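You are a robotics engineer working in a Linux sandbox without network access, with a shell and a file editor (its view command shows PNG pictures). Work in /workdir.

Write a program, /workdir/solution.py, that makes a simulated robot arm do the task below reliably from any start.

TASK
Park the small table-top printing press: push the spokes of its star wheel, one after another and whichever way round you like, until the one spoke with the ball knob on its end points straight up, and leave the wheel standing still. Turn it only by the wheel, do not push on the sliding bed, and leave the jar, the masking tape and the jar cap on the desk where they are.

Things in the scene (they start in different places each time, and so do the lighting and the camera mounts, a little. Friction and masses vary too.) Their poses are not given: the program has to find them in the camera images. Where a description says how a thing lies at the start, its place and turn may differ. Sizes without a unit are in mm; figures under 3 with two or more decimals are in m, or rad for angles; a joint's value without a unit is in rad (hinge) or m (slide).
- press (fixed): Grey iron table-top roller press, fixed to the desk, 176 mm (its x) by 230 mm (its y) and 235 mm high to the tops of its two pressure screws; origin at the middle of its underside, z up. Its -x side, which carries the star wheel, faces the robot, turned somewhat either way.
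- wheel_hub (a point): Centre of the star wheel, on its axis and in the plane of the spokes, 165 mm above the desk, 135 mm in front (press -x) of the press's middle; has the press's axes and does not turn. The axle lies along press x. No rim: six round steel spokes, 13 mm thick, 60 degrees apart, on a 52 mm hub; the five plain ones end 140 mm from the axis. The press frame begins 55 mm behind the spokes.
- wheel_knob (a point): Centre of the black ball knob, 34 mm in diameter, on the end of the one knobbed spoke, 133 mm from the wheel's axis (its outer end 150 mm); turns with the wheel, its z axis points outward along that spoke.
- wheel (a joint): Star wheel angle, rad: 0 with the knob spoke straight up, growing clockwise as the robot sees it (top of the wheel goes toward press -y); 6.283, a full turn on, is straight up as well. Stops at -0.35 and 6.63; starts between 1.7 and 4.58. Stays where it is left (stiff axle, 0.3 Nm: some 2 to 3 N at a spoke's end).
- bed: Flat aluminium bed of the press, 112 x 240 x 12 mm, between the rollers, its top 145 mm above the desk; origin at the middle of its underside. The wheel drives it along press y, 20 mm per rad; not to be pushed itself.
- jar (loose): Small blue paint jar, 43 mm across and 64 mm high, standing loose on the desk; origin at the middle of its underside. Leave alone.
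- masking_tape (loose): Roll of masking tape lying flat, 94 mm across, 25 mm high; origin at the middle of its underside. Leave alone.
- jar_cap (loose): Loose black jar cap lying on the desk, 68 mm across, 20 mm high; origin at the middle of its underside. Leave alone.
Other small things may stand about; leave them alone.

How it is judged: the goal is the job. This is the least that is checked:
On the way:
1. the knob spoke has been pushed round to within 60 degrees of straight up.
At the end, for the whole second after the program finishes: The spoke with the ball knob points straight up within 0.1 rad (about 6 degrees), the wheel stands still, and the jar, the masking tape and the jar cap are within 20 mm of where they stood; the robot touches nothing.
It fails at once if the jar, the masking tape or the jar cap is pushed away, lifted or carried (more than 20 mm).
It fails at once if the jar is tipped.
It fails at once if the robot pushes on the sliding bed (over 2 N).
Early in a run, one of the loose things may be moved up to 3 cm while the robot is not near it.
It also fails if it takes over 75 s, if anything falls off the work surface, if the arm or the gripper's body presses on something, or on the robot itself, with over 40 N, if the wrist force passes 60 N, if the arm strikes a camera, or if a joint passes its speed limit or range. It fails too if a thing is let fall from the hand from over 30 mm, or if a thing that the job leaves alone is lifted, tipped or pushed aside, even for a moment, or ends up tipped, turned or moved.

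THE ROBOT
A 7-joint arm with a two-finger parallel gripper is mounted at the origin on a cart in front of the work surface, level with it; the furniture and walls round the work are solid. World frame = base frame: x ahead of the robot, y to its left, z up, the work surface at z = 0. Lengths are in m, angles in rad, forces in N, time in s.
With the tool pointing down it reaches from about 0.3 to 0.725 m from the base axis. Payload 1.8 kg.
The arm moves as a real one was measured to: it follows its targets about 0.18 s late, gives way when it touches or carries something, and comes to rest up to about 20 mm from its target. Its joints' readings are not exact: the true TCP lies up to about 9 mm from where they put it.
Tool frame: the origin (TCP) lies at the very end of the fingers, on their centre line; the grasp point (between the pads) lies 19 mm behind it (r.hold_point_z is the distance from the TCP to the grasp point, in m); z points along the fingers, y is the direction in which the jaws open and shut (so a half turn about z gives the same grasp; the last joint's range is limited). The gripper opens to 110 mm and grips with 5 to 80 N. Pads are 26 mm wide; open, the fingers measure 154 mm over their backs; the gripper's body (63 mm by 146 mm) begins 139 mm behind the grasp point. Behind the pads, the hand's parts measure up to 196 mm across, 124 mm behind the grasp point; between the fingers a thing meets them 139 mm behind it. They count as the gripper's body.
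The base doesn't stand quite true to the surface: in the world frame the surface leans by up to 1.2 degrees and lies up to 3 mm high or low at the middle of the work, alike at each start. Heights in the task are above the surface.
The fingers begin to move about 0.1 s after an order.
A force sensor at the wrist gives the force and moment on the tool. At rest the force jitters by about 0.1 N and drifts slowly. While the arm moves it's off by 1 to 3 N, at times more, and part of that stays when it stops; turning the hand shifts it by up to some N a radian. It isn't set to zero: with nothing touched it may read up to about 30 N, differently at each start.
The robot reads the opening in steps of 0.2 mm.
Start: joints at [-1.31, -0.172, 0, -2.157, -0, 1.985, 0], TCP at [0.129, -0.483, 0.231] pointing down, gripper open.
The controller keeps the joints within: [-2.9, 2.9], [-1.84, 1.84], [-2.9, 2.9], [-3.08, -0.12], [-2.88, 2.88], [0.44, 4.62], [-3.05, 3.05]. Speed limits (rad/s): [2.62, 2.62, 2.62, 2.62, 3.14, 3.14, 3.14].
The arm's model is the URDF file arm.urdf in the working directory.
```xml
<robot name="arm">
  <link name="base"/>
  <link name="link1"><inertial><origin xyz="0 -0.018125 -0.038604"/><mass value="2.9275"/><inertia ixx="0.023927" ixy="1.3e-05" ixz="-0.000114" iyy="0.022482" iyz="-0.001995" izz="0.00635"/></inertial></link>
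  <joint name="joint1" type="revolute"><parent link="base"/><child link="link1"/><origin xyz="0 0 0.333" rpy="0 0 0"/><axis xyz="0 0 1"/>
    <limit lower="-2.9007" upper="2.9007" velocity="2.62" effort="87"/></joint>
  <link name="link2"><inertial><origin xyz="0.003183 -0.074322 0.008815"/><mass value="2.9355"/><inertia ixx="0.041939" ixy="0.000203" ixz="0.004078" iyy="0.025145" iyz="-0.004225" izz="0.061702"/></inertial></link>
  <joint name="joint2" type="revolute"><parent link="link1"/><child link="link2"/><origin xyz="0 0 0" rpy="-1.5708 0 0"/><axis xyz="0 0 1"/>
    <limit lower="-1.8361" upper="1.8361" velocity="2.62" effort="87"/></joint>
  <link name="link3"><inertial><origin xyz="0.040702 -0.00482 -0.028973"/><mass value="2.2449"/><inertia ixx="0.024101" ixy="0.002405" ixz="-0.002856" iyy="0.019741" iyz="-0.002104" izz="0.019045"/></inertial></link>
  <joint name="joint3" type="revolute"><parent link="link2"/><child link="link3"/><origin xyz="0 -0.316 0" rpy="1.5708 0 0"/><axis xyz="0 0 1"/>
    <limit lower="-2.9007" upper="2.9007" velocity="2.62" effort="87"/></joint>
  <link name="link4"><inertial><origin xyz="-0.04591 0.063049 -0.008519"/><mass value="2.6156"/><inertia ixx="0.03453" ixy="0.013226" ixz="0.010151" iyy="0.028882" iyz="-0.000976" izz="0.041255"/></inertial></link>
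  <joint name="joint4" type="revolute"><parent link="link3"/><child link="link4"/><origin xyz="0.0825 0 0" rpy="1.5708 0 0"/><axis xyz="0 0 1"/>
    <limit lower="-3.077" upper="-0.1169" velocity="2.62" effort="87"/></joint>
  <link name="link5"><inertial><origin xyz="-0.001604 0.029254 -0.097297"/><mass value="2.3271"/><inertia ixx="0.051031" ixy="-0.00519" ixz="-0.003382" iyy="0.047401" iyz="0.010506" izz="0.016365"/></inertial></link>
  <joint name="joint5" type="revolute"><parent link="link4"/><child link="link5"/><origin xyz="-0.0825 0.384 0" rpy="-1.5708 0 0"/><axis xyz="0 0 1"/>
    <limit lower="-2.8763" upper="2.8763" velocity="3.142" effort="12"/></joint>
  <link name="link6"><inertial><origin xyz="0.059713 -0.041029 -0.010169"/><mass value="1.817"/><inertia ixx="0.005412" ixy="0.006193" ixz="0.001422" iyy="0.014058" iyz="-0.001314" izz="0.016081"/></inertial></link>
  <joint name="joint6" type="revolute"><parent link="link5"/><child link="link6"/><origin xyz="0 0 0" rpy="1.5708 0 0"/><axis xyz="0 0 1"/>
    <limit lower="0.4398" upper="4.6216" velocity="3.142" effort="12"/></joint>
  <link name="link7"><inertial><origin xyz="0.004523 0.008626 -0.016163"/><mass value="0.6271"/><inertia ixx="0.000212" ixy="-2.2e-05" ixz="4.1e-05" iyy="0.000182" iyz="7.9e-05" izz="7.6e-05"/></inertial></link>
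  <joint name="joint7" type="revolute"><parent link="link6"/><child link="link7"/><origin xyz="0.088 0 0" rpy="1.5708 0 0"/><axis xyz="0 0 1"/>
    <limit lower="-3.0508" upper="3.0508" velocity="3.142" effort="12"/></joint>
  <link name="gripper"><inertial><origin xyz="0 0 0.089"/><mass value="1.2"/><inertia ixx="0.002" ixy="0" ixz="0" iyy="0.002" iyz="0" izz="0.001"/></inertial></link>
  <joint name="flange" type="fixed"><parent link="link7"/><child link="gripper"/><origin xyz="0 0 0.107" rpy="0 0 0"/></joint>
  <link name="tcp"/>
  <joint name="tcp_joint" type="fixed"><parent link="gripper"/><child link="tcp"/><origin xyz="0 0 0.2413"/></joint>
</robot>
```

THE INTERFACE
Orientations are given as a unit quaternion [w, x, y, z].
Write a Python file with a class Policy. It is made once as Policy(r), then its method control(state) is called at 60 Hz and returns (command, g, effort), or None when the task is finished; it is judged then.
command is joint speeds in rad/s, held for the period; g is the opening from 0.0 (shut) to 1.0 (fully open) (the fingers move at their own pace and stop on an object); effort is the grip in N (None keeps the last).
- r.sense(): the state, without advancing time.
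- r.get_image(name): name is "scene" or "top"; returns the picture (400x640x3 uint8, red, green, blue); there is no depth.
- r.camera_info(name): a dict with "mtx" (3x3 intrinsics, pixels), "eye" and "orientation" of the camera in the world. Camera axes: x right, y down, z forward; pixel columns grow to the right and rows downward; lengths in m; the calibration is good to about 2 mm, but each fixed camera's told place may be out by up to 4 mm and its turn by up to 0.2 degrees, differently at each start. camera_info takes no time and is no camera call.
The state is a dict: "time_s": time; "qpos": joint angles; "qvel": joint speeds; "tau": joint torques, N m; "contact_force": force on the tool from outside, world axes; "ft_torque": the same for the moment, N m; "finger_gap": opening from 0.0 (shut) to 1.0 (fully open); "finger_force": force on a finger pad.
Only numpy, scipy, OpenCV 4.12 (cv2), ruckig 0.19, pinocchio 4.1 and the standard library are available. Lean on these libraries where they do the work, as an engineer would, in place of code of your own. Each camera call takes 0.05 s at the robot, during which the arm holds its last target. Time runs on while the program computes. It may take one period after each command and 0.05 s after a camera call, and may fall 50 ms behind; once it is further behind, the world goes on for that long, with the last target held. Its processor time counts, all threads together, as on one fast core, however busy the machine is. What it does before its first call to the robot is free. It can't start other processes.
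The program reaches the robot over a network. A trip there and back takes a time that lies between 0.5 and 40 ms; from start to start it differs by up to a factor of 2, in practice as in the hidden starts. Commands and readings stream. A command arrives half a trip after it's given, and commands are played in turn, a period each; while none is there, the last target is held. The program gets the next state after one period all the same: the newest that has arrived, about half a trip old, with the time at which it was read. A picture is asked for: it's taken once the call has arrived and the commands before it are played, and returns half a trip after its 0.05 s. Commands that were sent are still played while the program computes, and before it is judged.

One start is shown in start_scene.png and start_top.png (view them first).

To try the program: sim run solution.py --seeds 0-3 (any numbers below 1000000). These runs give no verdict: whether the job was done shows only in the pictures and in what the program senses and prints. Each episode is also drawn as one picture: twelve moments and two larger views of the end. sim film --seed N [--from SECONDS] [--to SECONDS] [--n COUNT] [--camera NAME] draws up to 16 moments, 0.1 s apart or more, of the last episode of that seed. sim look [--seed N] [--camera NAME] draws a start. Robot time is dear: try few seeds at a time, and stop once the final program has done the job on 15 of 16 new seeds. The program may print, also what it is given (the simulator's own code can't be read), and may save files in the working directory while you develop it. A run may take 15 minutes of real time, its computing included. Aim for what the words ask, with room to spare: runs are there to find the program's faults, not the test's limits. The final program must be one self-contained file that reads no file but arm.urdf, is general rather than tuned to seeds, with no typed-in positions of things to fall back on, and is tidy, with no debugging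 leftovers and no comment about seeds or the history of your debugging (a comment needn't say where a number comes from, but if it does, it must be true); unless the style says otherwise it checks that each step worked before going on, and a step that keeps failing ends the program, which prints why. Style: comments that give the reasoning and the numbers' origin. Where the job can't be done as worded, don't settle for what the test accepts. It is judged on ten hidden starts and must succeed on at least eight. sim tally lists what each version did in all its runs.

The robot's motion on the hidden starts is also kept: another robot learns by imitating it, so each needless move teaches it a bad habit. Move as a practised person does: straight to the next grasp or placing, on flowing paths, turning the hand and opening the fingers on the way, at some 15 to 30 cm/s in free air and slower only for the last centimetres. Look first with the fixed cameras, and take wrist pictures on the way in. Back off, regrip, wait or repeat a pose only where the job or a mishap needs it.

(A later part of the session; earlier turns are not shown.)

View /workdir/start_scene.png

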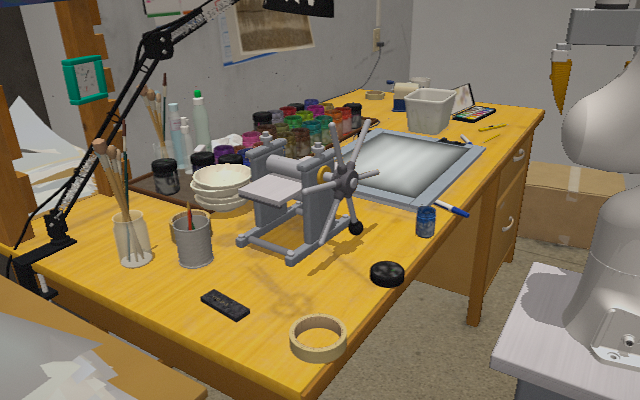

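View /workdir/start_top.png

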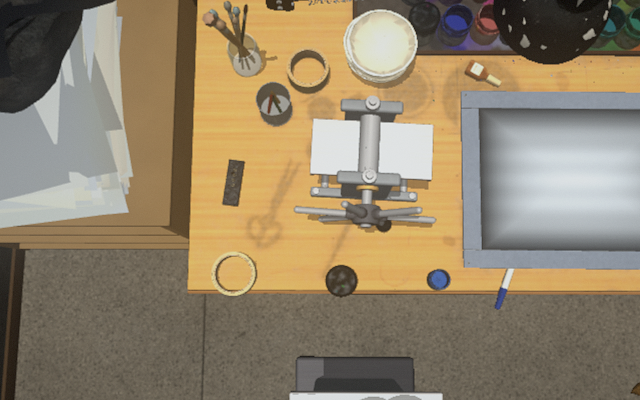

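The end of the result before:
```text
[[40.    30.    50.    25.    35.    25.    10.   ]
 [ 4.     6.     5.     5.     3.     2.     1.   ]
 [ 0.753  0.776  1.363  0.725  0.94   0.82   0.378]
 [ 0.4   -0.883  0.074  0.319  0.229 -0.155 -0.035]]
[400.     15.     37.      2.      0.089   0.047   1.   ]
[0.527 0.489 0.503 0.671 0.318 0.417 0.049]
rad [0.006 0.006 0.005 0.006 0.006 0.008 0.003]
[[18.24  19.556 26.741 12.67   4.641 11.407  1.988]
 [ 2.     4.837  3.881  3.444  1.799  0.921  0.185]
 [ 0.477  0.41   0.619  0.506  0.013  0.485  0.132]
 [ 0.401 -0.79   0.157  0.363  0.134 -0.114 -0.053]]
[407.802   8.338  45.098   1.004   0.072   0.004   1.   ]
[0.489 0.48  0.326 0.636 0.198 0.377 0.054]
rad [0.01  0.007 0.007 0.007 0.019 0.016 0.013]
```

```bash
cd /workdir; cat > armsim.py <<'E'
import numpy as np,pinocchio as pin
m=pin.buildModelFromUrdf('arm.urdf');d=m.createData();fl=m.getFrameId('gripper');f=m.getFrameId('tcp')
def fk(q): pin.framesForwardKinematics(m,d,q);return d.oMf[f].translation.copy()
Kq=np.array([40,30,50,25,35,25,10.]);Dq=np.array([4,6,5,5,3,2,1.])
class Sim:
    def __init__(s,q,fr=(.75,.8,1.3,.75,.9,.8,.38),arm=.08,kx=1,dx=1,c=np.zeros(7)):
        s.q=q.copy();s.v=np.zeros(7);s.fr=np.array(fr);s.arm=arm;s.kx=kx;s.dx=dx;s.c=c
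    def step(s,g,n=3):
        h=1/60/n
        J=pin.computeFrameJacobian(m,d,s.q,fl,pin.LOCAL_WORLD_ALIGNED)
        K=J.T*(s.kx*np.array([400]*3+[15]*3))@J+np.diag(Kq);B=J.T*(s.dx*np.array([37]*3+[2]*3))@J+np.diag(Dq)
        M=pin.crba(m,d,s.q);M=np.triu(M)+np.triu(M,1).T+s.arm*np.eye(7)
        for i in range(n):
            rhs=M@s.v+h*(K@(g-s.q)-s.c);v=s.v
            for k in range(4): v=np.linalg.solve(M+h*B+h*np.diag(s.fr/np.maximum(abs(v),.003)),rhs)
            s.v=v;s.q=s.q+h*v
if __name__=='__main__':
    import pickle,sys
    from scipy.optimize import least_squares
    np.set_printoptions(precision=3,suppress=True,linewidth=200)
    D=[]
    for fn in sys.argv[1:]:
        S=pickle.load(open(fn,'rb'))['st']
        t=np.array([s[0]['time_s'] for s in S]);q=np.array([s[0]['qpos'] for s in S]);g=np.array([s[2] for s in S])
        T=np.arange(t[0],t[-1],1/60);D.append((T,t,g,np.array([np.interp(T,t,c) for c in q.T]).T))
    def run(x):
        E=[];X=[]
        for T,t,g,q in D:
            s=Sim(q[0],x[:7],x[7],x[8],x[9]);gg=np.array([np.interp(T-x[10],t,c) for c in g.T]).T;Q=[]
            for a in gg:Q.append(s.q);s.step(a)
            E.append(np.array(Q)-q);X.append([fk(a)-fk(b) for a,b in zip(Q,q)])
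        return np.vstack(E),np.vstack(X)
    x0=np.array([.75,.8,1.3,.75,.9,.8,.38,.08,1,1,.08])
    E,X=run(x0);print(E.std(0),X.std(0)*1e3,abs(X).max(0)*1e3)
    r=least_squares(lambda x:np.hstack([run(x)[0],run(x)[1]*3]).ravel(),x0,diff_step=.02,max_nfev=8,bounds=(0.001,3));print(r.x)
    E,X=run(r.x);print(E.std(0),X.std(0)*1e3,abs(X).max(0)*1e3)
E
OMP_NUM_THREADS=1 python3 armsim.py data/run_365845.pkl data/run_518210.pkl
```

```text
[0.007 0.007 0.008 0.006 0.005 0.005 0.005] [2.694 4.095 3.222] [10.099 12.623  9.498]
[0.721 0.995 1.134 0.815 0.84  0.614 0.314 0.002 1.126 1.218 0.093]
[0.004 0.006 0.006 0.004 0.005 0.005 0.004] [2.094 3.069 2.781] [7.768 8.393 7.37 ]
```

```bash
cd /workdir; cat > solution.py <<'E'
"""Park the printing press: push the star wheel's spokes until the knob points straight up.

A model of the press is fitted to both fixed cameras. The shut fingers then push two spokes in turn
over the top of the wheel, the short way round. Both strokes end at the same place, so a picture after
the first shows how far the fingers really carry a spoke, and the second is corrected by that. This
cancels the errors of the joint readings and the cameras, which together exceed the 0.1 rad allowed.
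"""
from collections import deque

import cv2
import numpy as np
import pinocchio as pin
from scipy.interpolate import BPoly
from scipy.ndimage import gaussian_filter1d
from scipy.spatial.transform import Rotation

# ---------------------------------------------------------------- the press (m, in its own frame)
# From the task description.
HUB = np.array([-0.135, 0.0, 0.165])
HUB_R, SPOKE_R, SPOKE_END = 0.026, 0.0065, 0.140
KNOB_R, KNOB_AT = 0.017, 0.133
PITCH = np.pi / 3
BED_HALF, BED_TOP, BED_PER_RAD = np.array([0.056, 0.120, 0.006]), 0.145, 0.020
START_ANGLES, STOPS = (1.7, 4.58), (-0.35, 6.63)
# Measured in camera pictures. Boxes are (centre, half size), rods are (end, end, radius).
CAPS = [(np.array([x, 0, 0.1985]), np.array([0.0105, 0.0595, 0.0065])) for x in (-0.070, 0.070)]
CHEEKS = [(np.array([x, 0, 0.106]), np.array([0.008, 0.049, 0.088])) for x in (-0.070, 0.070)]
FEET = [(np.array([x, 0, 0.010]), np.array([0.010, 0.114, 0.010])) for x in (-0.070, 0.070)]
FRAME = CAPS + CHEEKS + FEET
ROLLER = (np.array([-0.055, 0, 0.165]), np.array([0.055, 0, 0.165]), 0.019)
AXLE = (np.array([-0.116, 0, 0.165]), np.array([-0.090, 0, 0.165]), 0.009)
SOCKET_R, SOCKET_END = 0.010, 0.045


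def unit(v):
    return v / np.linalg.norm(v, axis=-1, keepdims=True)


def radial(angle):
    """Direction of a spoke that is `angle` clockwise from straight up."""
    angle = np.asarray(angle, float)
    return np.stack([np.zeros_like(angle), -np.sin(angle), np.cos(angle)], -1)


def bed_shift(angle):
    """The pictures show the bed centred at half a turn and running toward +y as the angle grows."""
    return np.multiply.outer(BED_PER_RAD * (angle - np.pi), [0, 1, 0])


def rod_outline(a, b, radius, eye, n):
    """Points and tangents on the two sides of rods a-b (any leading shape) as seen from `eye`."""
    axis = unit(b - a)[..., None, :]
    line = a[..., None, :] + np.linspace(0, 1, n)[:, None] * (b - a)[..., None, :]
    side = radius * unit(np.cross(axis, line - eye))
    points = np.concatenate([line + side, line - side], -2)
    return points, np.broadcast_to(axis, points.shape)


def ball_outline(centre, radius, eye, toward, turns):
    """Points and tangents on the outline of balls, at the angles `turns` from the direction `toward`."""
    sight = unit(centre - eye)
    v = unit(np.cross(sight, toward))[..., None, :]
    u = np.cross(v, sight[..., None, :])
    c, s = np.cos(turns)[:, None], np.sin(turns)[:, None]
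    return centre[..., None, :] + radius * (c * u + s * v), c * v - s * u


def box_outline(centre, half, eye, step=0.008):
    """Points and tangents on those edges of a box that part a seen face from a hidden one."""
    points, tangents = [], []
    for k in range(3):
        i, j = (k + 1) % 3, (k + 2) % 3
        along = np.arange(-half[k] + step, half[k] - step / 2, step)
        for si, sj in ((-1, -1), (-1, 1), (1, -1), (1, 1)):
            if (si * (eye[i] - centre[i]) > half[i]) != (sj * (eye[j] - centre[j]) > half[j]):
                p = np.zeros((len(along), 3))
                p[:, k], p[:, i], p[:, j] = along, si * half[i], sj * half[j]
                points.append(centre + p)
                tangents.append(np.tile(np.eye(3)[k], (len(along), 1)))
    return np.concatenate(points), np.concatenate(tangents)


def wheel_outline(angles, eye):
    """Outline of the spokes, their tips and the knob at each wheel angle: points and tangents."""
    out = radial(np.asarray(angles)[:, None] + PITCH * np.arange(6))
    knob, plain = out[:, :1], out[:, 1:]
    root, tips = SOCKET_END + 0.006, HUB + (SPOKE_END - SPOKE_R) * plain
    parts = [rod_outline(HUB + root * plain, tips, SPOKE_R, eye, 10),
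             rod_outline(HUB + root * knob, HUB + (KNOB_AT - KNOB_R - 0.004) * knob, SPOKE_R, eye, 8),
             ball_outline(tips, SPOKE_R, eye, plain, np.linspace(-0.8, 0.8, 3)),
             ball_outline(HUB + KNOB_AT * knob, KNOB_R, eye, knob, np.linspace(-2.5, 2.5, 20))]
    return [np.concatenate([part[i].reshape(len(out), -1, 3) for part in parts], 1) for i in (0, 1)]


def wheel_rods(angle):
    """Spokes, their sockets and the knob as round-ended rods."""
    out = radial(angle + PITCH * np.arange(6))
    knob = HUB + KNOB_AT * out[0]
    return ([(HUB, HUB + (SPOKE_END - SPOKE_R) * d, SPOKE_R) for d in out]
            + [(HUB, HUB + (SOCKET_END - SOCKET_R) * d, SOCKET_R) for d in out] + [(knob, knob, KNOB_R)])


def in_sight(points, eye, boxes, rods):
    """Which points no box or rod hides. Bodies are shrunk by 1 mm so that they spare their own outline."""
    ray = unit(eye - points)
    seen = np.ones(points.shape[:-1], bool)
    for centre, half in boxes:
        t1, t2 = (centre - half + 0.001 - points) / ray, (centre + half - 0.001 - points) / ray
        seen &= np.maximum(np.minimum(t1, t2).max(-1), 0) > np.maximum(t1, t2).min(-1)
    for a, b, radius in rods:
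        d, w = b - a, points - a
        rd, rw = ray @ d, (ray * w).sum(-1)
        near = np.clip((w @ d - rd * rw) / (d @ d - rd ** 2 + 1e-15), 0, 1)[..., None] * d - w
        miss = near - np.maximum((near * ray).sum(-1), 0)[..., None] * ray
        seen &= (miss ** 2).sum(-1) > (radius - 0.001) ** 2
    return seen


# ---------------------------------------------------------------- seeing
CAMERAS = ("scene", "top")


class View:
    """One picture with its calibration."""

    def __init__(self, r, name):
        image, info = r.get_image(name), r.camera_info(name)
        self.K = np.asarray(info["mtx"], float)
        self.eye = np.asarray(info["eye"], float)
        self.R = Rotation.from_quat(info["orientation"], scalar_first=True).as_matrix()
        self.shift = 7 + 2 * CAMERAS.index(name) + np.arange(2)  # its places in Press.state
        # The square root evens out the contrast of lit and shaded parts; the scale stays 0 to 255.
        self.tone = cv2.GaussianBlur(np.sqrt(image.astype(np.float32)) * 16, (0, 0), 0.6)

    def project(self, points):
        c = (points - self.eye) @ self.R @ self.K.T
        return c[..., :2] / c[..., 2:]

    def sample(self, uv):
        grid = uv.reshape(-1, uv.shape[-2], 2).astype(np.float32)
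        out = cv2.remap(self.tone, grid, None, cv2.INTER_LINEAR, borderMode=cv2.BORDER_REPLICATE)
        return out.reshape(uv.shape[:-1] + (3,))

    def contrast(self, uv, normal):
        """Colour step across 1.5 px along `normal`."""
        return np.linalg.norm(self.sample(uv + 0.75 * normal) - self.sample(uv - 0.75 * normal), axis=-1)


class Press:
    """The press's pose and wheel angle, fitted to the edges in the fixed cameras' pictures.

    The state is x, y, z, roll, pitch, yaw, the wheel angle, and a pixel shift for each camera that takes
    up its calibration error. `support` is the share of the wheel's outline that lies on an edge."""

    # How far each may stray from zero: the desk is up to 3 mm and 0.02 rad off, and a camera's
    # 4 mm and 0.2 degrees are some 2 px each.
    SPREAD = np.array([np.inf, np.inf, 0.003, 0.012, 0.012, np.inf, np.inf, 1.5, 1.5, 1.5, 1.5])
    ANGLE = 6

    def __init__(self, scene, top):
        views = scene, top
        self.state = np.zeros(11)
        self.state[[0, 1, 5]] = self.search_place(top)
        self.state[self.ANGLE] = np.pi
        for reach in (6, 4, 3, 2):
            self.refine(views, reach, wheel=False)
        self.state[self.ANGLE] = self.search_angle(views, START_ANGLES)
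        for reach in (4, 3, 2, 2, 1.5):
            self.refine(views, reach)

    def track(self, views, span, arm_rods):
        """Measure the wheel angle anew, between the two angles `span`, past the arm."""
        rods = [(self.to_press(a), self.to_press(b), radius) for a, b, radius in arm_rods]
        self.state[self.ANGLE] = self.search_angle(views, span, rods)
        for reach in (2, 1.5):
            self.refine(views, reach, arm=rods, free=[self.ANGLE])

    @property
    def angle(self):
        return self.state[self.ANGLE]

    @property
    def R(self):
        return Rotation.from_euler("xyz", self.state[3:6]).as_matrix()

    def to_world(self, points):
        return points @ self.R.T + self.state[:3]

    def to_press(self, points):
        return (points - self.state[:3]) @ self.R

    def pixels(self, view, points, tangents):
        """Where outline points fall in a picture, and the outline's normal there."""
        uv = view.project(self.to_world(points))
        along = unit(view.project(self.to_world(points + 1e-3 * tangents)) - uv)
        return uv + self.state[view.shift], along[..., ::-1] * [1, -1]

    @staticmethod
    def search_place(top):
        """Coarse x, y, yaw: the press's grey plan with coloured desk round it, sought over the arm's reach."""
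        cell, span = 0.004, 50
        xs, ys = np.arange(0.15, 1.05, cell), np.arange(-0.55, 0.55, cell)
        colour = top.sample(top.project(np.stack(np.broadcast_arrays(xs[:, None], ys, HUB[2]), -1)))
        grey = np.clip(1.5 - 10 * np.ptp(colour, axis=-1) / (colour.max(-1) + 20), 0, 1).astype(np.float32)
        gx, gy = cell * np.mgrid[-span:span + 1, -span:span + 1]
        best = (-np.inf,)
        for yaw in np.radians(np.arange(-48, 49, 4)):
            x, y = np.cos(yaw) * gx + np.sin(yaw) * gy, np.abs(np.cos(yaw) * gy - np.sin(yaw) * gx)
            # Only what is so at every starting angle counts: the bed's middle, the caps, the axle and the
            # line of spokes are grey; the strips before and behind the spokes and past the bed are desk.
            body = (np.abs(x) < 0.054) & (y < 0.088) | (np.abs(x) < 0.082) & (y < 0.055)
            wheel = (x < -0.08) & (x > -0.15) & (y < 0.009) | (np.abs(x - HUB[0]) < 0.007) & (y < 0.115)
            near = ((np.abs(x + 0.112) < 0.008) | (np.abs(x + 0.168) < 0.012)) & (y > 0.035) & (y < 0.115)
            far = ((x > 0.064) & (x < 0.10) & (y > 0.066) & (y < 0.11)
                   | (np.abs(x) < 0.05) & (np.abs(y - 0.17) < 0.015))
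            plan = sum(w * m / m.sum() for w, m in ((1.5, body), (1, wheel), (-1, near), (-1, far)))
            scores = cv2.matchTemplate(grey, plan.astype(np.float32), cv2.TM_CCORR)
            _, score, _, (col, row) = cv2.minMaxLoc(scores)
            best = max(best, (score, xs[row + span], ys[col + span], yaw))
        return best[1:]

    def search_angle(self, views, span, arm=()):
        """The wheel angle that suits the pictures best, in steps of 0.03 rad (2 px at a spoke's tip).

        The spokes fix it but for multiples of 60 degrees; the black knob and the bed's ends settle those."""
        angles = np.arange(min(span) - 0.3, max(span) + 0.3, 0.03)
        out = radial(angles)
        ends = np.array([[x, y, BED_TOP] for y in (-BED_HALF[1], BED_HALF[1]) for x in np.linspace(-0.045, 0.045, 8)])
        ends = ends + bed_shift(angles)[:, None]
        score = np.zeros(len(angles))
        for view in views:
            eye = self.to_press(view.eye)
            # Points that the arm hides get a middling mark, so that hiding is neither sought nor shunned.
            points, tangents = wheel_outline(angles, eye)
            uv, normal = self.pixels(view, points, tangents)
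            edge = np.max([view.contrast(uv + d * normal, normal) for d in (-1, 0, 1)], 0)
            score += np.where(in_sight(points, eye, [], arm), np.minimum(edge / 40, 1), 0.6).mean(1)
            disc = ball_outline(HUB + KNOB_AT * out, 0.7 * KNOB_R, eye, out, np.arange(8) * np.pi / 4)
            black = np.clip((150 - view.sample(self.pixels(view, *disc)[0]).max(-1)) / 30, 0, 1)
            score += 0.3 * np.where(in_sight(disc[0], eye, [], arm), black, 0.5).mean(1)
            score += 0.3 * np.minimum(view.contrast(*self.pixels(view, ends, np.eye(3)[0])) / 60, 1).mean(1)
        return angles[np.argmax(score)]

    def outline(self, eye, wheel, arm):
        """Seen outline points, their tangents, and their motion per rad of the wheel.

        Without `wheel`, only the parts that look the same at every starting angle."""
        bed = np.array([0, 0, BED_TOP - BED_HALF[2]]) + bed_shift(self.angle), BED_HALF
        fixed = [box_outline(*box, eye) for box in FRAME] + [rod_outline(*ROLLER, eye, 10), rod_outline(*AXLE, eye, 4)]
        parts = [(p, t, np.zeros_like(p)) for p, t in fixed]
        rods = [(HUB, HUB, HUB_R), (ROLLER[0] * [0.7, 1, 1], ROLLER[1] * [0.7, 1, 1], ROLLER[2]), *arm]
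        p, t = box_outline(*bed, eye)
        if wheel:
            parts.append((p, t, np.tile([0, BED_PER_RAD, 0], (len(p), 1))))
            p, t = (a[0] for a in wheel_outline([self.angle], eye))
            parts.append((p, t, np.cross([1, 0, 0], p - HUB)))
            rods += wheel_rods(self.angle)
        else:
            sides = (t[:, 1] > 0.5) & (np.abs(p[:, 1]) < 0.09)
            parts.append((p[sides], t[sides], np.zeros_like(p[sides])))
        p, t, turn = (np.concatenate(a) for a in zip(*parts))
        seen = in_sight(p, eye, FRAME + [bed], rods)
        return p[seen], t[seen], turn[seen]

    def refine(self, views, reach, wheel=True, arm=(), free=slice(None)):
        """One robust Gauss-Newton step of the `free` states onto the strongest edges within `reach` px."""
        found = []
        offsets = np.arange(-reach, reach + 0.01, 0.25)
        for view in views:
            p, t, turn = self.outline(self.to_press(view.eye), wheel, arm)
            if len(p) == 0:
                continue
            uv, normal = self.pixels(view, p, t)
            edge = view.contrast(uv[:, None] + offsets[:, None] * normal[:, None], normal[:, None])
            pick = np.argmax(edge * np.exp(-0.5 * (offsets / reach) ** 2), 1)
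            weight = np.clip((edge[np.arange(len(p)), pick] - 8) / 25, 0, 1)
            world = self.to_world(p)
            spins = [np.cross(axis, world - self.state[:3]) for axis in (self.R[:, 0], self.R[:, 1], [0, 0, 1])]
            J = np.zeros((len(p), len(self.state)))
            for k, move in enumerate([*np.eye(3), *spins, turn @ self.R.T]):
                J[:, k] = ((view.project(world + 1e-4 * move) - view.project(world)) * normal).sum(1) / 1e-4
            J[:, view.shift] = normal
            found.append((J[:, free], offsets[pick], weight, turn[:, 2] != 0))
        if not found:
            self.support = 0.0
            return
        J, error, weight, on_wheel = (np.concatenate(a) for a in zip(*found))
        prior = 1 / self.SPREAD[free] ** 2
        step = np.zeros(len(prior))
        for _ in range(5):
            A = J.T * weight / (1 + ((error - J @ step) / (0.35 * reach)) ** 2)
            step = np.linalg.solve(A @ J + np.diag(prior + 1e-6), A @ error - prior * self.state[free])
        self.state[free] += step
        # At least 40 points must be seen for full marks.
        self.support = np.sum((np.abs(error) <= 1) & (weight > 0.3) & on_wheel) / max(on_wheel.sum(), 40)


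# ---------------------------------------------------------------- the arm
DT = 1 / 60


class Arm:
    """Kinematics, and a follower that keeps the soft, sticky arm on its path."""

    POSTURE = np.array([0, -0.6, 0, -2.6, 0, 2.3, 0])  # elbow up, hand tilted forward
    LOW = np.array([-2.9, -1.84, -2.9, -3.08, -2.88, 0.44, -3.05]) + 0.03
    HIGH = np.array([2.9, 1.84, 2.9, -0.12, 2.88, 4.62, 3.05]) - 0.03
    MAX_SPEED = 1.8  # rad/s, 70 % of the lowest limit
    # Springs and dampers at the joints and at the flange, dry friction and a delay: with these numbers
    # a model of the arm reproduced its logged motion to about 3 mm.
    JOINT_K, JOINT_D = np.diag([40, 30, 50, 25, 35, 25, 10]), np.diag([4, 6, 5, 5, 3, 2, 1])
    FLANGE_K, FLANGE_D = np.repeat([450, 17], 3), np.repeat([45, 2.4], 3)
    FRICTION = np.array([0.7, 1.0, 1.1, 0.8, 0.8, 0.6, 0.3])
    DELAY = 0.10
    # The target's lead is smoothed over 3 periods, which keeps the commands gentle and adds to the delay.
    SMOOTH = 3
    # Feedback for what the model misses, low enough not to overshoot at this delay.
    GAIN, TRIM_GAIN, MAX_TRIM = 0.5, 1.0, 0.03

    def __init__(self):
        self.model = pin.buildModelFromUrdf("arm.urdf")
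        self.data = self.model.createData()
        self.tcp, self.flange = self.model.getFrameId("tcp"), self.model.getFrameId("gripper")
        self.target = None

    def restart(self, q):
        """Plan on from the joint angles `q`, at rest."""
        self.wanted = np.array(q)
        if self.target is None:
            self.target = self.wanted
        self.lead = self.target - self.wanted
        self.speed, self.trim = np.zeros(7), np.zeros(7)
        late = round(self.DELAY / DT) + self.SMOOTH - 1
        self.history = deque([self.wanted] * late, maxlen=late)

    def pose(self, q):
        pin.framesForwardKinematics(self.model, self.data, q)
        return self.data.oMf[self.tcp].copy()

    def jacobian(self, q, frame):
        return pin.computeFrameJacobian(self.model, self.data, q, frame, pin.LOCAL_WORLD_ALIGNED)

    def rods(self, q):
        """Generous world-frame rods round the fingers, the gripper's body, the wrist and the forearm."""
        tool = self.pose(q)
        elbow, wrist = (self.data.oMi[j].translation.copy() for j in (4, 6))
        hand = [((0, 0, -0.01), (0, 0, -0.06), 0.022), ((0, 0, -0.07), (0, 0, -0.15), 0.035),
                ((0, -0.045, -0.19), (0, 0.045, -0.19), 0.055), ((0, 0, -0.22), (0, 0, -0.38), 0.06)]
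        return [(tool.act(np.array(a)), tool.act(np.array(b)), radius) for a, b, radius in hand] + [(wrist, elbow, 0.08)]

    def follow(self, measured, position, rotation):
        """The joint speeds for the next period of a path that now passes through the given tool pose."""
        q = self.wanted
        tool, J = self.pose(q), self.jacobian(q, self.tcp)
        inverse = np.linalg.pinv(J)
        step = inverse @ np.r_[position - tool.translation, pin.log3(rotation @ tool.rotation.T)]
        # The elbow drifts toward its posture only while the hand moves.
        step += np.linalg.norm(step) * (np.eye(7) - inverse @ J) @ (self.POSTURE - q)
        self.wanted = np.clip(q + step, self.LOW, self.HIGH)
        speed = (self.wanted - q) / DT

        # The target leads by the stretch of the springs that this motion needs.
        J = self.jacobian(q, self.flange)
        torque = ((self.JOINT_D + J.T * self.FLANGE_D @ J) @ speed + self.FRICTION * np.tanh(speed / 0.04)
                  + 0.5 * pin.crba(self.model, self.data, q) @ (speed - self.speed) / DT)
        self.speed = speed
        error = self.history[0] - measured
        self.history.append(self.wanted)
        self.trim = np.clip(self.trim + self.TRIM_GAIN * DT * error, -self.MAX_TRIM, self.MAX_TRIM)
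        lead = np.linalg.solve(self.JOINT_K + J.T * self.FLANGE_K @ J, torque) + self.GAIN * error + self.trim
        self.lead += (lead - self.lead) / self.SMOOTH

        command = (np.clip(self.wanted + self.lead, self.LOW, self.HIGH) - self.target) / DT
        command /= max(1, np.abs(command).max() / self.MAX_SPEED)
        self.target = self.target + command * DT
        return command


# ---------------------------------------------------------------- paths
# A hand pose is (x, y, z, yaw, tilt, lean) in the press's frame; all angles zero is pointing down with the
# jaws along y, so that a finger's flat back faces the spoke. `way` is +1 for turning clockwise and -1 for
# the other way, and a `phase` is an angle past the top of the wheel, counted that way.
DOWN = np.diag([1.0, -1.0, -1.0])
OUT, UP = -np.eye(6)[0], np.eye(6)[2]
# Tilted forward, the fingers cross the plane of the spokes and keep the gripper's body before it.
# At 30 degrees the elbow would near its limit where the press stands close.
TILT = np.radians(25)
TIP_RADIUS = 0.108  # 32 mm inside a spoke's end
TIP_DEPTH = 0.006  # behind the spokes' plane; the frame is 55 mm behind it
AIR_SPEED, RETURN_SPEED, PUSH_SPEED, TOUCH_SPEED, END_SPEED = 0.29, 0.22, 0.16, 0.10, 0.06


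def hand_rotation(pose):
    return Rotation.from_euler("ZXY", [pose[3], pose[5], -pose[4]]).as_matrix() @ DOWN


def on_wheel(way, phase, depth, radius=TIP_RADIUS):
    """Hand pose at `phase`. The hand leans back early in a stroke, so that a rising spoke doesn't wedge
    against the finger, and stands upright at its end."""
    return np.r_[HUB + radius * radial(way * phase) + [depth, 0, 0], 0, TILT, way * 0.25 * (phase - PITCH)]


def arc(way, start, end, depth):
    return np.array([on_wheel(way, phase, depth) for phase in np.linspace(start, end, 30)])


def bezier(*poses):
    return BPoly(np.array(poses)[:, None, :], [0, 1])(np.linspace(0, 1, 60))


def timed(*legs):
    """A pose per period along legs of (poses, first speed, last speed), with corners and ends smoothed."""
    poses = np.concatenate([leg[0] for leg in legs])
    speed = np.concatenate([np.linspace(first, last, len(p)) for p, first, last in legs])
    length = np.linalg.norm(np.diff(poses, axis=0) * [1, 1, 1, 0.1, 0.1, 0.1], axis=1)  # 1 rad counts as 0.1 m
    t = np.r_[0, np.cumsum(length / speed[1:] + 1e-9)]
    ticks = np.arange(-11, t[-1] / DT + 12) * DT
    path = np.stack([np.interp(ticks, t, column) for column in poses.T], 1)
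    return gaussian_filter1d(path, 4.5, axis=0, mode="nearest", radius=11)


# ---------------------------------------------------------------- the job
class Failure(Exception):
    """A step kept failing."""


class Policy:
    MIN_SUPPORT = 0.55  # true fits score 0.75 or more
    AIM, ACCEPT = 0.05, 0.065  # rad: the fingers leave within AIM; the last look may differ a little
    LEAD = 0.10  # rad by which a spoke runs ahead of the TCP: half a spoke and a fingertip at TIP_RADIUS
    MAX_SLIP = 0.25  # rad; position errors explain up to about 0.15, more is a miss or a slip
    MAX_FORCE = 18.0  # N; a push takes 3 N and the sensor is off by a few more
    MAX_STROKES = 8  # at under 6 s each, well inside the time limit

    def __init__(self, r):
        self.r = r
        self.arm = Arm()
        self.steps = self.run()

    def control(self, state):
        self.state = state
        try:
            return next(self.steps), 0.0, 20.0
        except StopIteration:
            return None

    def run(self):
        try:
            self.press = self.find_press()
            self.force_zero = np.array(self.state["contact_force"])
            self.restart()
            yield from self.park()
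            print(f"Parked: the knob is {self.turn_left():+.3f} rad from straight up.")
        except Failure as why:
            print("Stopped:", why)

    def find_press(self):
        for _ in range(3):
            press = Press(*(View(self.r, name) for name in CAMERAS))
            if press.support >= self.MIN_SUPPORT:
                return press
        raise Failure("the press was not found in the pictures.")

    def look(self, names, span):
        """Measure the wheel angle; says whether the wheel was seen well."""
        self.press.track([View(self.r, name) for name in names], span, self.arm.rods(self.state["qpos"]))
        return self.press.support >= self.MIN_SUPPORT

    def turn_left(self):
        """The turn still to be made, the short way."""
        return (np.pi - self.press.angle) % (2 * np.pi) - np.pi

    def park(self):
        leads = {}  # measured for each way, as the position errors add to one and take from the other
        depth = TIP_DEPTH
        resting = None  # (way, spoke) that the fingers rest against
        for _ in range(self.MAX_STROKES):
            # Every stroke ends with its spoke 60 degrees past the top. Spoke n is n places ahead of the
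            # knob's, so spoke 1 brings the knob upright; for a long turn spoke 2 is pushed first.
            before, left = self.press.angle, self.turn_left()
            way = 1 if left > 0 else -1
            spoke = 2 if abs(left) > PITCH + self.MAX_SLIP else 1
            expected = before + left - way * (spoke - 1) * PITCH
            # A last stroke that has no measured lead stops short: pushing on is easier than pushing back.
            end = PITCH - leads.get(way, self.LEAD if spoke == 2 else self.LEAD + 0.05)
            path = self.stroke(way, spoke * PITCH - abs(left), end, depth, resting, spoke)
            if not (yield from self.move(path)):
                print("The hand met an obstacle.")
            elif not self.look(["scene"], (before, expected)):  # the arm is in the top camera's way
                print("The wheel was not seen well past the hand.")
            elif abs(self.press.angle - expected) > self.MAX_SLIP:
                print("The spoke did not go with the fingers.")
                depth = min(depth + 0.008, 0.022)  # tilted fingers can only miss by passing before it
            else:
                leads[way] = PITCH + way * (self.press.angle - expected) - end
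                resting = way, spoke
                if abs(self.turn_left()) > self.AIM:
                    continue
            resting = None
            yield from self.withdraw(way)
            if not any(self.look(CAMERAS, span) for span in ((before, expected), STOPS, STOPS)):
                raise Failure("the wheel can no longer be seen.")
            if abs(self.turn_left()) <= self.ACCEPT:
                return
        if resting:
            yield from self.withdraw(resting[0])
        raise Failure(f"after {self.MAX_STROKES} strokes the knob is still {self.turn_left():+.2f} rad off.")

    def stroke(self, way, start, end, depth, resting, spoke):
        """The path to behind the spoke that stands at phase `start`, and with it until the TCP is at `end`."""
        if resting == (way, spoke):
            return timed((arc(way, self.phase(way), end, depth), END_SPEED, END_SPEED))
        # Enter some 20 mm clear of the spoke; further back for a rising one, which leans toward the hand.
        entry = start - 0.30 - 0.15 * max(0, -start)
        inside = on_wheel(way, entry, depth)
        if resting:
            # Off the last spoke and round the front of the next one in one loop.
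            off = on_wheel(resting[0], self.phase(resting[0]) - 0.2, -0.07, 0.12)
            reach = bezier(self.pose, off, on_wheel(way, entry - 0.1, -0.085, 0.125), inside), RETURN_SPEED
        else:
            reach = bezier(self.pose, inside + 0.10 * OUT + 0.06 * UP, inside + 0.06 * OUT + 0.03 * UP, inside), AIR_SPEED
        touch, brake = min(start, end), max(end - 0.2, min(start, end))
        cruise = min(touch + 0.15, brake)
        return timed((*reach, 0.7 * reach[1]),
                     (arc(way, entry, touch, depth), TOUCH_SPEED, TOUCH_SPEED),
                     (arc(way, touch, cruise, depth), TOUCH_SPEED, PUSH_SPEED),
                     (arc(way, cruise, brake, depth), PUSH_SPEED, PUSH_SPEED),
                     (arc(way, brake, end, depth), PUSH_SPEED, END_SPEED))

    def withdraw(self, way):
        """Back off the spoke, then out along the fingers until they are clear before the wheel."""
        back = np.r_[-radial(way * (self.phase(way) + np.pi / 2)), 0, 0, 0]
        path = bezier(self.pose, self.pose + 0.015 * back + 0.01 * OUT, self.pose + 0.015 * back + 0.06 * OUT + 0.04 * UP)
        yield from self.move(timed((path, PUSH_SPEED, RETURN_SPEED)), guarded=False)

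    def phase(self, way):
        _, y, z = self.pose[:3] - HUB
        return way * np.arctan2(-y, z)

    def restart(self):
        """Plan on from where the arm is."""
        self.arm.restart(self.state["qpos"])
        tool = self.arm.pose(self.state["qpos"])
        yaw, lean, tilt = Rotation.from_matrix(self.press.R.T @ tool.rotation @ DOWN).as_euler("ZXY")
        self.pose = np.r_[self.press.to_press(tool.translation), yaw, -tilt, lean]

    def move(self, path, guarded=True):
        """Follow a path until the arm has caught up with its end. Returns False if it was blocked."""
        forces = deque(maxlen=4)
        for pose in [*path, *[path[-1]] * 4]:
            forces.append(self.state["contact_force"] - self.force_zero)
            if guarded and np.linalg.norm(np.mean(forces, 0)) > self.MAX_FORCE:
                self.restart()
                return False
            self.pose = pose
            yield self.arm.follow(self.state["qpos"], self.press.to_world(pose[:3]), self.press.R @ hand_rotation(pose))
        return True
E
cat > off.py <<'E'
"""Offline: model arm + kinematic wheel, true press pose handed in."""
import numpy as np,sys,solution as S,cv2
from armsim import Sim,fk
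from collections import deque
exec(open('plot.py').read().split('cols=[]')[0])
np.set_printoptions(precision=3,suppress=True,linewidth=200)
l=np.r_[0:.03:.003,.03:.16:.008]
FING=np.array([[x,s*(.004+.018*min(a,.1)/.1),-a] for a in l for s in(-1,1) for x in np.linspace(-.013,.013,7)])
BODY=np.array([[x,y,-z] for x in(-.032,0,.032) for y in np.linspace(-.073,.073,9) for z in(.143,.16,.2,.24)])
def dist(P,ang):
    out=S.radial(ang+S.PITCH*np.arange(6));w=P-S.HUB
    t=np.clip(w@out.T,0,.1335);dd=np.linalg.norm(w[:,None]-t[...,None]*out,axis=2).min(0)-.0065
    dd[0]=min(dd[0],np.linalg.norm(w-.133*out[0],axis=1).min()-.017);return dd
def episode(hub,yaw,ang,err=np.zeros(3),delay=5,plot=False,**kw):
    class FP(S.Press):
        def __init__(s):
            s.state=np.r_[hub[0]+.135*np.cos(yaw),hub[1]+.135*np.sin(yaw),0,0,0,yaw,ang,0,0,0,0];s.support=1
    P=S.Policy(None);P.find_press=FP;W=[ang];looks=[]
    def look(n,sp):P.press.state[6]=W[0];looks.append(round(P.turn_left(),3));return True
    P.look=look
    q=np.array([-1.31,-0.172,0,-2.157,0,1.985,0]);sim=Sim(q,**{**dict(fr=[.72,1,1.13,.81,.84,.61,.31],arm=.002,kx=1.12,dx=1.2),**kw});g=q.copy();Q=deque([q]*delay,maxlen=delay);L=[]
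    while True:
        c=P.control(dict(qpos=sim.q,time_s=len(L)/60,contact_force=np.zeros(3)))
        if c is None:break
        g=g+c[0]/60;sim.step(Q[0]);Q.append(g)
        T=P.arm.pose(sim.q);pts=P.press.to_press(FING@T.rotation.T+T.translation+err);b=P.press.to_press(BODY@T.rotation.T+T.translation+err)
        dd=dist(pts,W[0]);moved=0
        if dd.min()<0:
            s=1 if dist(pts,W[0]+.002).min()>dd.min() else -1
            while dist(pts,W[0]).min()<0 and abs(moved)<.2:W[0]+=s*.002;moved+=s*.002
        fr=min(np.linalg.norm(np.maximum(abs(pts-c_)-h,0),axis=1).min() for c_,h in S.FRAME+[(np.array([0,0,.139]),np.array([.056,.19,.006])),(np.array([-.07,0,.22]),np.array([.013,.013,.015]))])
        L.append((sim.q,P.arm.wanted,c[0],dd,moved,dist(b,W[0]).min(),fr,pts[:7].mean(0),W[0]))
    q,w,c,dd,mv,bd,fr,tip,A=map(np.array,zip(*L));x=np.array([fk(a) for a in q]);xw=np.array([fk(a) for a in w]);t=np.arange(len(x))/60
    e=x-np.vstack([xw[:1].repeat(7,0),xw[:-7]])
    # clearance while the tip is still in front of the plane / to the spokes not pushed
    front=tip[:,0]<S.HUB[0]-.015;way=1 if ang>np.pi else -1
    far=np.array([np.abs(mv[max(0,i-40):i+1]).sum()==0 for i in range(len(mv))])
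    other=np.delete(dd,[(way*1)%6,(way*2)%6],1).min()
    r=dict(T=t[-1],looks=looks,err=abs(e[60:]).max(0)*1e3,front=dd[front&far].min()*1e3,other=other*1e3,body=bd.min()*1e3,frame=fr.min()*1e3,back=(way*mv).min(),q4=q[:,3].min(),cmd=abs(c).max())
    if plot:
        sp=lambda a:np.r_[0,np.linalg.norm(np.diff(a,axis=0),axis=1)*60]
        r['im']=np.vstack([panel(t,c,'cmd'),panel(t,np.gradient(q,axis=0)*60,'qd'),panel(t,e,'err'),panel(t,np.c_[sp(x),sp(xw)],'speed'),panel(t,dd.clip(0,.06),'clear'),panel(t,tip-S.HUB,'tip')])
    return r
if __name__=='__main__':
    S.print=lambda *a:None
    ims=[]
    for hub,yaw in(((.42,.06),-.38),((.42,-.05),.45),((.42,.14),0.1),((.56,0),.1),((.45,.1),.55)):
        for ang in(1.7,3.1,3.2,4.58):
            r=episode(hub,yaw,ang,plot=True);im=r.pop('im')
            if yaw==-.38 and ang in(3.1,4.58):ims.append(im)
            print(hub,yaw,ang,*['%s %s'%(k,np.round(v,2 if k!='looks' else 3)) for k,v in r.items()])
    cv2.imwrite('z.png',np.hstack(ims))
E
OMP_NUM_THREADS=1 python3 off.py
```

View /workdir/z.png

```text
(0.42, 0.06) -0.38 1.7 T 7.37 looks [-1.028 -0.002 -0.002] err [6.4  7.96 7.23] front 29.51 other 49.47 body 58.63 frame 43.99 back -0.0 q4 -2.98 cmd 1.44
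(0.42, 0.06) -0.38 3.1 T 11.28 looks [-2.084 -2.084 -1.01   0.002  0.002] err [ 8.26  9.27 23.34] front 27.27 other -2.59 body 57.41 frame 37.13 back -0.0 q4 -3.05 cmd 1.8
(0.42, 0.06) -0.38 3.2 T 8.85 looks [1.025 0.009 0.009] err [ 8.03  8.8  20.31] front 16.15 other 42.44 body 49.45 frame 47.7 back 0.0 q4 -2.91 cmd 1.8
(0.42, 0.06) -0.38 4.58 T 7.27 looks [1.005 0.023 0.023] err [7.65 9.61 7.72] front 24.37 other 51.56 body 61.58 frame 45.46 back 0.0 q4 -2.91 cmd 1.39
(0.42, -0.05) 0.45 1.7 T 7.07 looks [-1.048  0.012  0.012] err [ 7.77 10.93  7.74] front 26.99 other 50.19 body 59.05 frame 48.36 back -0.0 q4 -2.92 cmd 1.36
(0.42, -0.05) 0.45 3.1 T 7.98 looks [-1.038  0.002  0.002] err [ 8.19 10.36  7.93] front 21.09 other 50.78 body 59.56 frame 49.97 back -0.0 q4 -2.91 cmd 1.45
(0.42, -0.05) 0.45 3.2 T 11.52 looks [ 2.083  2.083  1.009 -0.001 -0.001] err [ 9.93 17.35 23.19] front 26.63 other -2.49 body 57.42 frame 37.49 back 0.0 q4 -3.06 cmd 1.8
(0.42, -0.05) 0.45 4.58 T 6.97 looks [1.015 0.011 0.011] err [ 7.3  11.83  7.43] front 23.56 other 50.37 body 59.78 frame 47.57 back 0.0 q4 -2.98 cmd 1.44
(0.42, 0.14) 0.1 1.7 T 7.63 looks [-1.036  0.006  0.006] err [6.92 8.09 9.21] front 29.88 other 48.13 body 57.52 frame 44.94 back -0.0 q4 -2.93 cmd 1.38
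(0.42, 0.14) 0.1 3.1 T 8.42 looks [-1.038  0.01   0.01 ] err [7.06 8.29 9.41] front 21.13 other 47.83 body 57.16 frame 46.15 back -0.0 q4 -2.93 cmd 1.35
(0.42, 0.14) 0.1 3.2 T 9.05 looks [1.023 0.003 0.003] err [ 7.76 10.24  9.48] front 13.39 other 50.75 body 59.59 frame 47.16 back 0.0 q4 -2.9 cmd 1.42
(0.42, 0.14) 0.1 4.58 T 7.52 looks [1.007 0.019 0.019] err [8.   9.12 9.27] front 23.65 other 51.84 body 60.91 frame 47.2 back 0.0 q4 -2.89 cmd 1.38
(0.56, 0) 0.1 1.7 T 7.45 looks [-1.036  0.016  0.016] err [6.81 8.25 7.62] front 27.17 other 47.86 body 57.0 frame 46.29 back -0.0 q4 -2.63 cmd 1.12
(0.56, 0) 0.1 3.1 T 8.3 looks [-1.026  0.008  0.008] err [ 6.83  8.06 10.16] front 21.61 other 48.1 body 57.34 frame 47.12 back -0.0 q4 -2.62 cmd 1.25
(0.56, 0) 0.1 3.2 T 8.82 looks [ 1.023 -0.003 -0.003] err [ 7.18  9.49 11.04] front 13.18 other 48.92 body 57.55 frame 46.34 back 0.0 q4 -2.77 cmd 1.67
(0.56, 0) 0.1 4.58 T 7.35 looks [0.997 0.021 0.021] err [ 7.94 10.88  7.9 ] front 23.07 other 50.62 body 59.42 frame 46.43 back 0.0 q4 -2.65 cmd 1.14
(0.45, 0.1) 0.55 1.7 T 7.58 looks [-1.054  0.01   0.01 ] err [7.8  9.63 9.9 ] front 26.28 other 50.72 body 58.27 frame 47.8 back -0.0 q4 -2.83 cmd 1.28
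(0.45, 0.1) 0.55 3.1 T 8.5 looks [-1.036 -0.    -0.   ] err [8.05 8.43 9.71] front 20.67 other 50.87 body 59.07 frame 48.91 back -0.0 q4 -2.83 cmd 1.36
(0.45, 0.1) 0.55 3.2 T 8.85 looks [ 1.027 -0.003 -0.003] err [7.1  8.86 8.96] front 15.52 other 48.78 body 58.06 frame 46.58 back 0.0 q4 -3.03 cmd 1.43
(0.45, 0.1) 0.55 4.58 T 7.45 looks [1.007 0.013 0.013] err [ 7.25 10.46  8.97] front 23.51 other 49.87 body 59.49 frame 46.79 back 0.0 q4 -2.9 cmd 1.39
```

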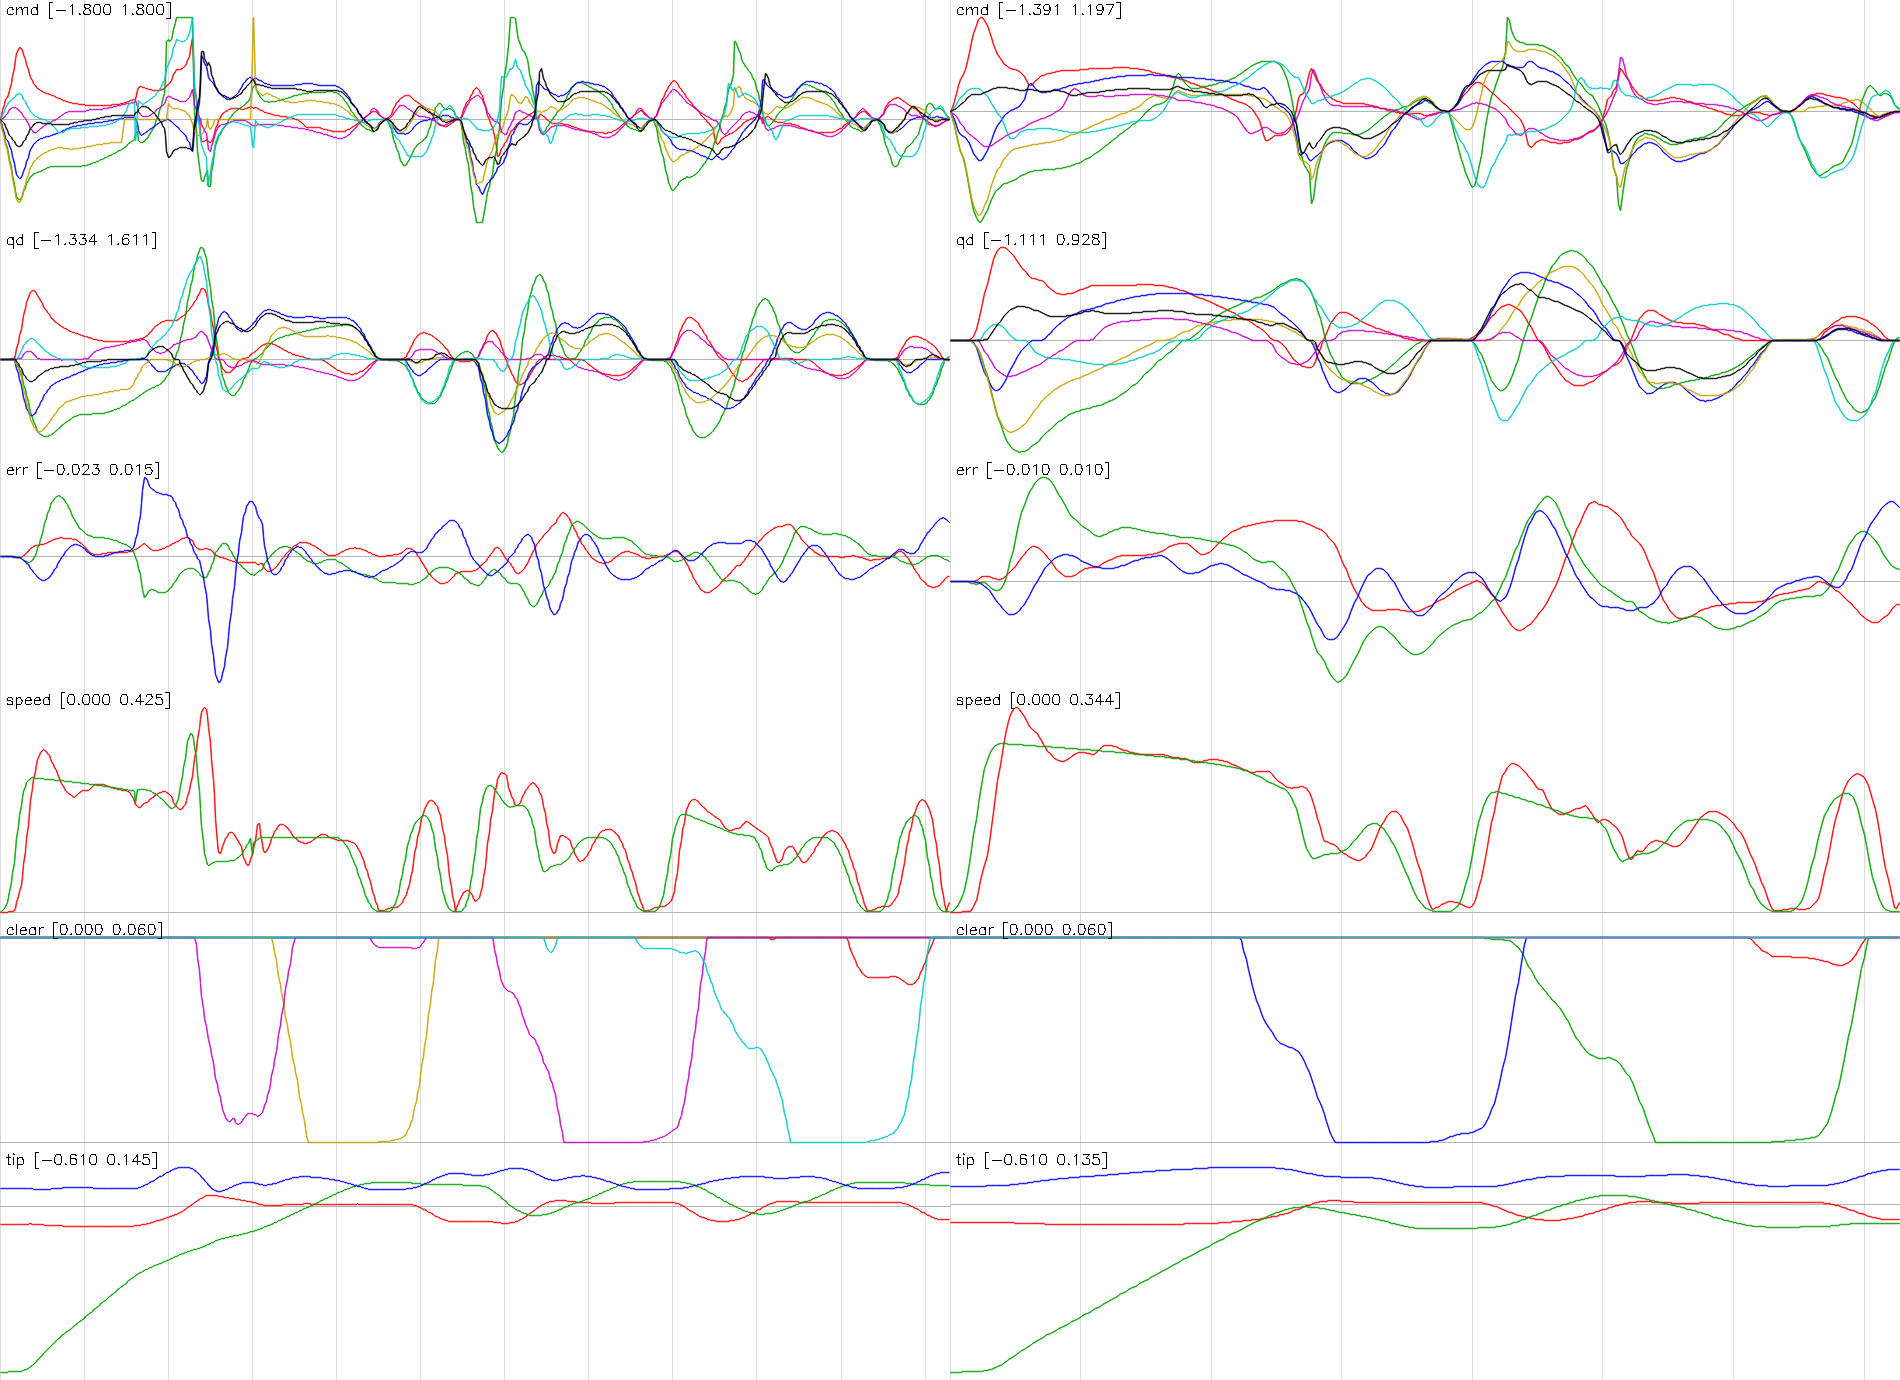

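```bash
cd /workdir; python3 - <<'E'
s=open('solution.py').read()
s=s.replace('''# At 30 degrees the elbow would near its limit where the press stands close.
TILT = np.radians(25)''','''# Much more would fold the elbow to its limit where the press stands close.
TILT = np.radians(22)''')
s=s.replace('''    """Hand pose at `phase`. The hand leans back early in a stroke, so that a rising spoke doesn't wedge
    against the finger, and stands upright at its end."""
    return np.r_[HUB + radius * radial(way * phase) + [depth, 0, 0], 0, TILT, way * 0.25 * (phase - PITCH)]''','''    """Hand pose at `phase`. Early in a stroke the hand leans back, so that a rising spoke doesn't wedge
    against the finger, and tilts less, to spare the elbow."""
    to_go = PITCH - phase
    return np.r_[HUB + radius * radial(way * phase) + [depth, 0, 0], 0, TILT - 0.09 * to_go, -way * 0.25 * to_go]''')
s=s.replace("self.FRICTION * np.tanh(speed / 0.04)","self.FRICTION * np.tanh(speed / self.V0)").replace("+ 0.5 * pin.crba","+ self.INERTIA * pin.crba").replace("    SMOOTH = 3\n","    SMOOTH = 3\n    V0, INERTIA = 0.08, 0.5\n")
open('solution.py','w').write(s)
s=open('off.py').read()
s=s.replace("    if plot:","""    from scipy.spatial import cKDTree
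    fine=np.array([np.interp(np.arange(0,len(xw)-1,.1),np.arange(len(xw)),c_) for c_ in xw.T]).T
    pe=cKDTree(fine).query(x)[0];r['perp']=np.array([np.sqrt((pe[100:]**2).mean()),pe[100:].max()])*1e3
    r['jerk']=abs(np.diff(c,axis=0)).max()*60
    if plot:""")
open('off.py','w').write(s)
E
cat > tune.py <<'E'
from off import *
from multiprocessing import Pool
S.print=lambda *a:None
base=dict(V0=.08,INERTIA=.5,SMOOTH=3,DELAY=.1,GAIN=.5,TRIM_GAIN=1.)
def ev(ch):
    for k,v in {**base,**ch}.items():setattr(S.Arm,k,v)
    R=[episode(h,y,a,delay=dl,fr=np.array([.72,1,1.13,.81,.84,.61,.31])*fs) for h,y,a,dl,fs in(((.45,.06),-.2,3.1,4,1),((.45,0),.3,4.3,6,.8),((.5,.1),.1,2.2,5,1.25),((.45,.1),.1,3.3,5,1))]
    return ch,np.mean([r['perp'] for r in R],0),np.array([r['looks'][1] for r in R]),np.array([abs(r['looks'][0])-1.047 for r in R]),round(max(r['jerk'] for r in R)),round(min(r['front'] for r in R))
for o in Pool(4).map(ev,[{},{'V0':.04},{'V0':.15},{'INERTIA':0},{'INERTIA':1},{'SMOOTH':2},{'SMOOTH':5},{'DELAY':.067},{'DELAY':.133},{'GAIN':0},{'GAIN':1},{'TRIM_GAIN':0},{'TRIM_GAIN':2},{'INERTIA':1,'SMOOTH':4,'TRIM_GAIN':.5},{'INERTIA':1,'GAIN':1,'DELAY':.083},{'INERTIA':1,'GAIN':.7,'DELAY':.083,'TRIM_GAIN':.5}]):print(*o)
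E
OMP_NUM_THREADS=1 python3 tune.py
```

```text
{} [ 3.978 11.408] [0.002 0.007 0.01  0.011] [ 0.003 -0.04   0.003 -0.014] 30 6
{'V0': 0.04} [ 3.969 11.394] [0.006 0.007 0.01  0.011] [ 0.003 -0.042 -0.003 -0.012] 30 6
{'V0': 0.15} [ 3.984 11.271] [0.004 0.007 0.008 0.011] [ 0.007 -0.04   0.007 -0.016] 17 6
{'INERTIA': 0} [ 5.737 17.169] [0.004 0.003 0.008 0.009] [-0.021 -0.074 -0.025 -0.032] 30 6
{'INERTIA': 1} [3.024 7.706] [0.006 0.005 0.012 0.009] [ 0.029 -0.008  0.029  0.002] 32 5
{'SMOOTH': 2} [3.294 9.779] [0.002 0.005 0.004 0.009] [-0.001 -0.038 -0.005 -0.014] 44 8
{'SMOOTH': 5} [ 5.185 13.326] [0.004 0.007 0.02  0.017] [ 0.009 -0.042  0.017 -0.01 ] 24 4
{'DELAY': 0.067} [ 4.6   13.063] [-0.     0.005 -0.002  0.007] [-0.023 -0.064 -0.033 -0.028] 35 10
{'DELAY': 0.133} [ 4.442 10.885] [0.004 0.009 0.024 0.015] [ 0.027 -0.016  0.039  0.002] 27 5
{'GAIN': 0} [ 5.899 14.675] [-0.012 -0.007  0.016  0.009] [-0.019 -0.028  0.005 -0.024] 31 4
{'GAIN': 1} [3.179 9.699] [-0.     0.021  0.002  0.015] [ 0.009 -0.022 -0.005 -0.016] 21 7
{'TRIM_GAIN': 0} [3.147 9.222] [-0.     0.003 -0.002  0.003] [-0.019 -0.044 -0.017 -0.016] 31 10
{'TRIM_GAIN': 2} [ 4.139 10.607] [-0.008  0.005  0.002  0.017] [ 0.011 -0.034 -0.005 -0.004] 28 7
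{'INERTIA': 1, 'SMOOTH': 4, 'TRIM_GAIN': 0.5} [3.373 8.557] [0.008 0.007 0.012 0.009] [ 0.023 -0.02   0.027 -0.01 ] 25 6
{'INERTIA': 1, 'GAIN': 1, 'DELAY': 0.083} [2.193 6.004] [0.004 0.011 0.01  0.007] [ 0.021 -0.004  0.009 -0.002] 34 8
{'INERTIA': 1, 'GAIN': 0.7, 'DELAY': 0.083, 'TRIM_GAIN': 0.5} [2.172 6.036] [0.002 0.007 0.004 0.007] [ 0.011 -0.018  0.007 -0.01 ] 31 9
```

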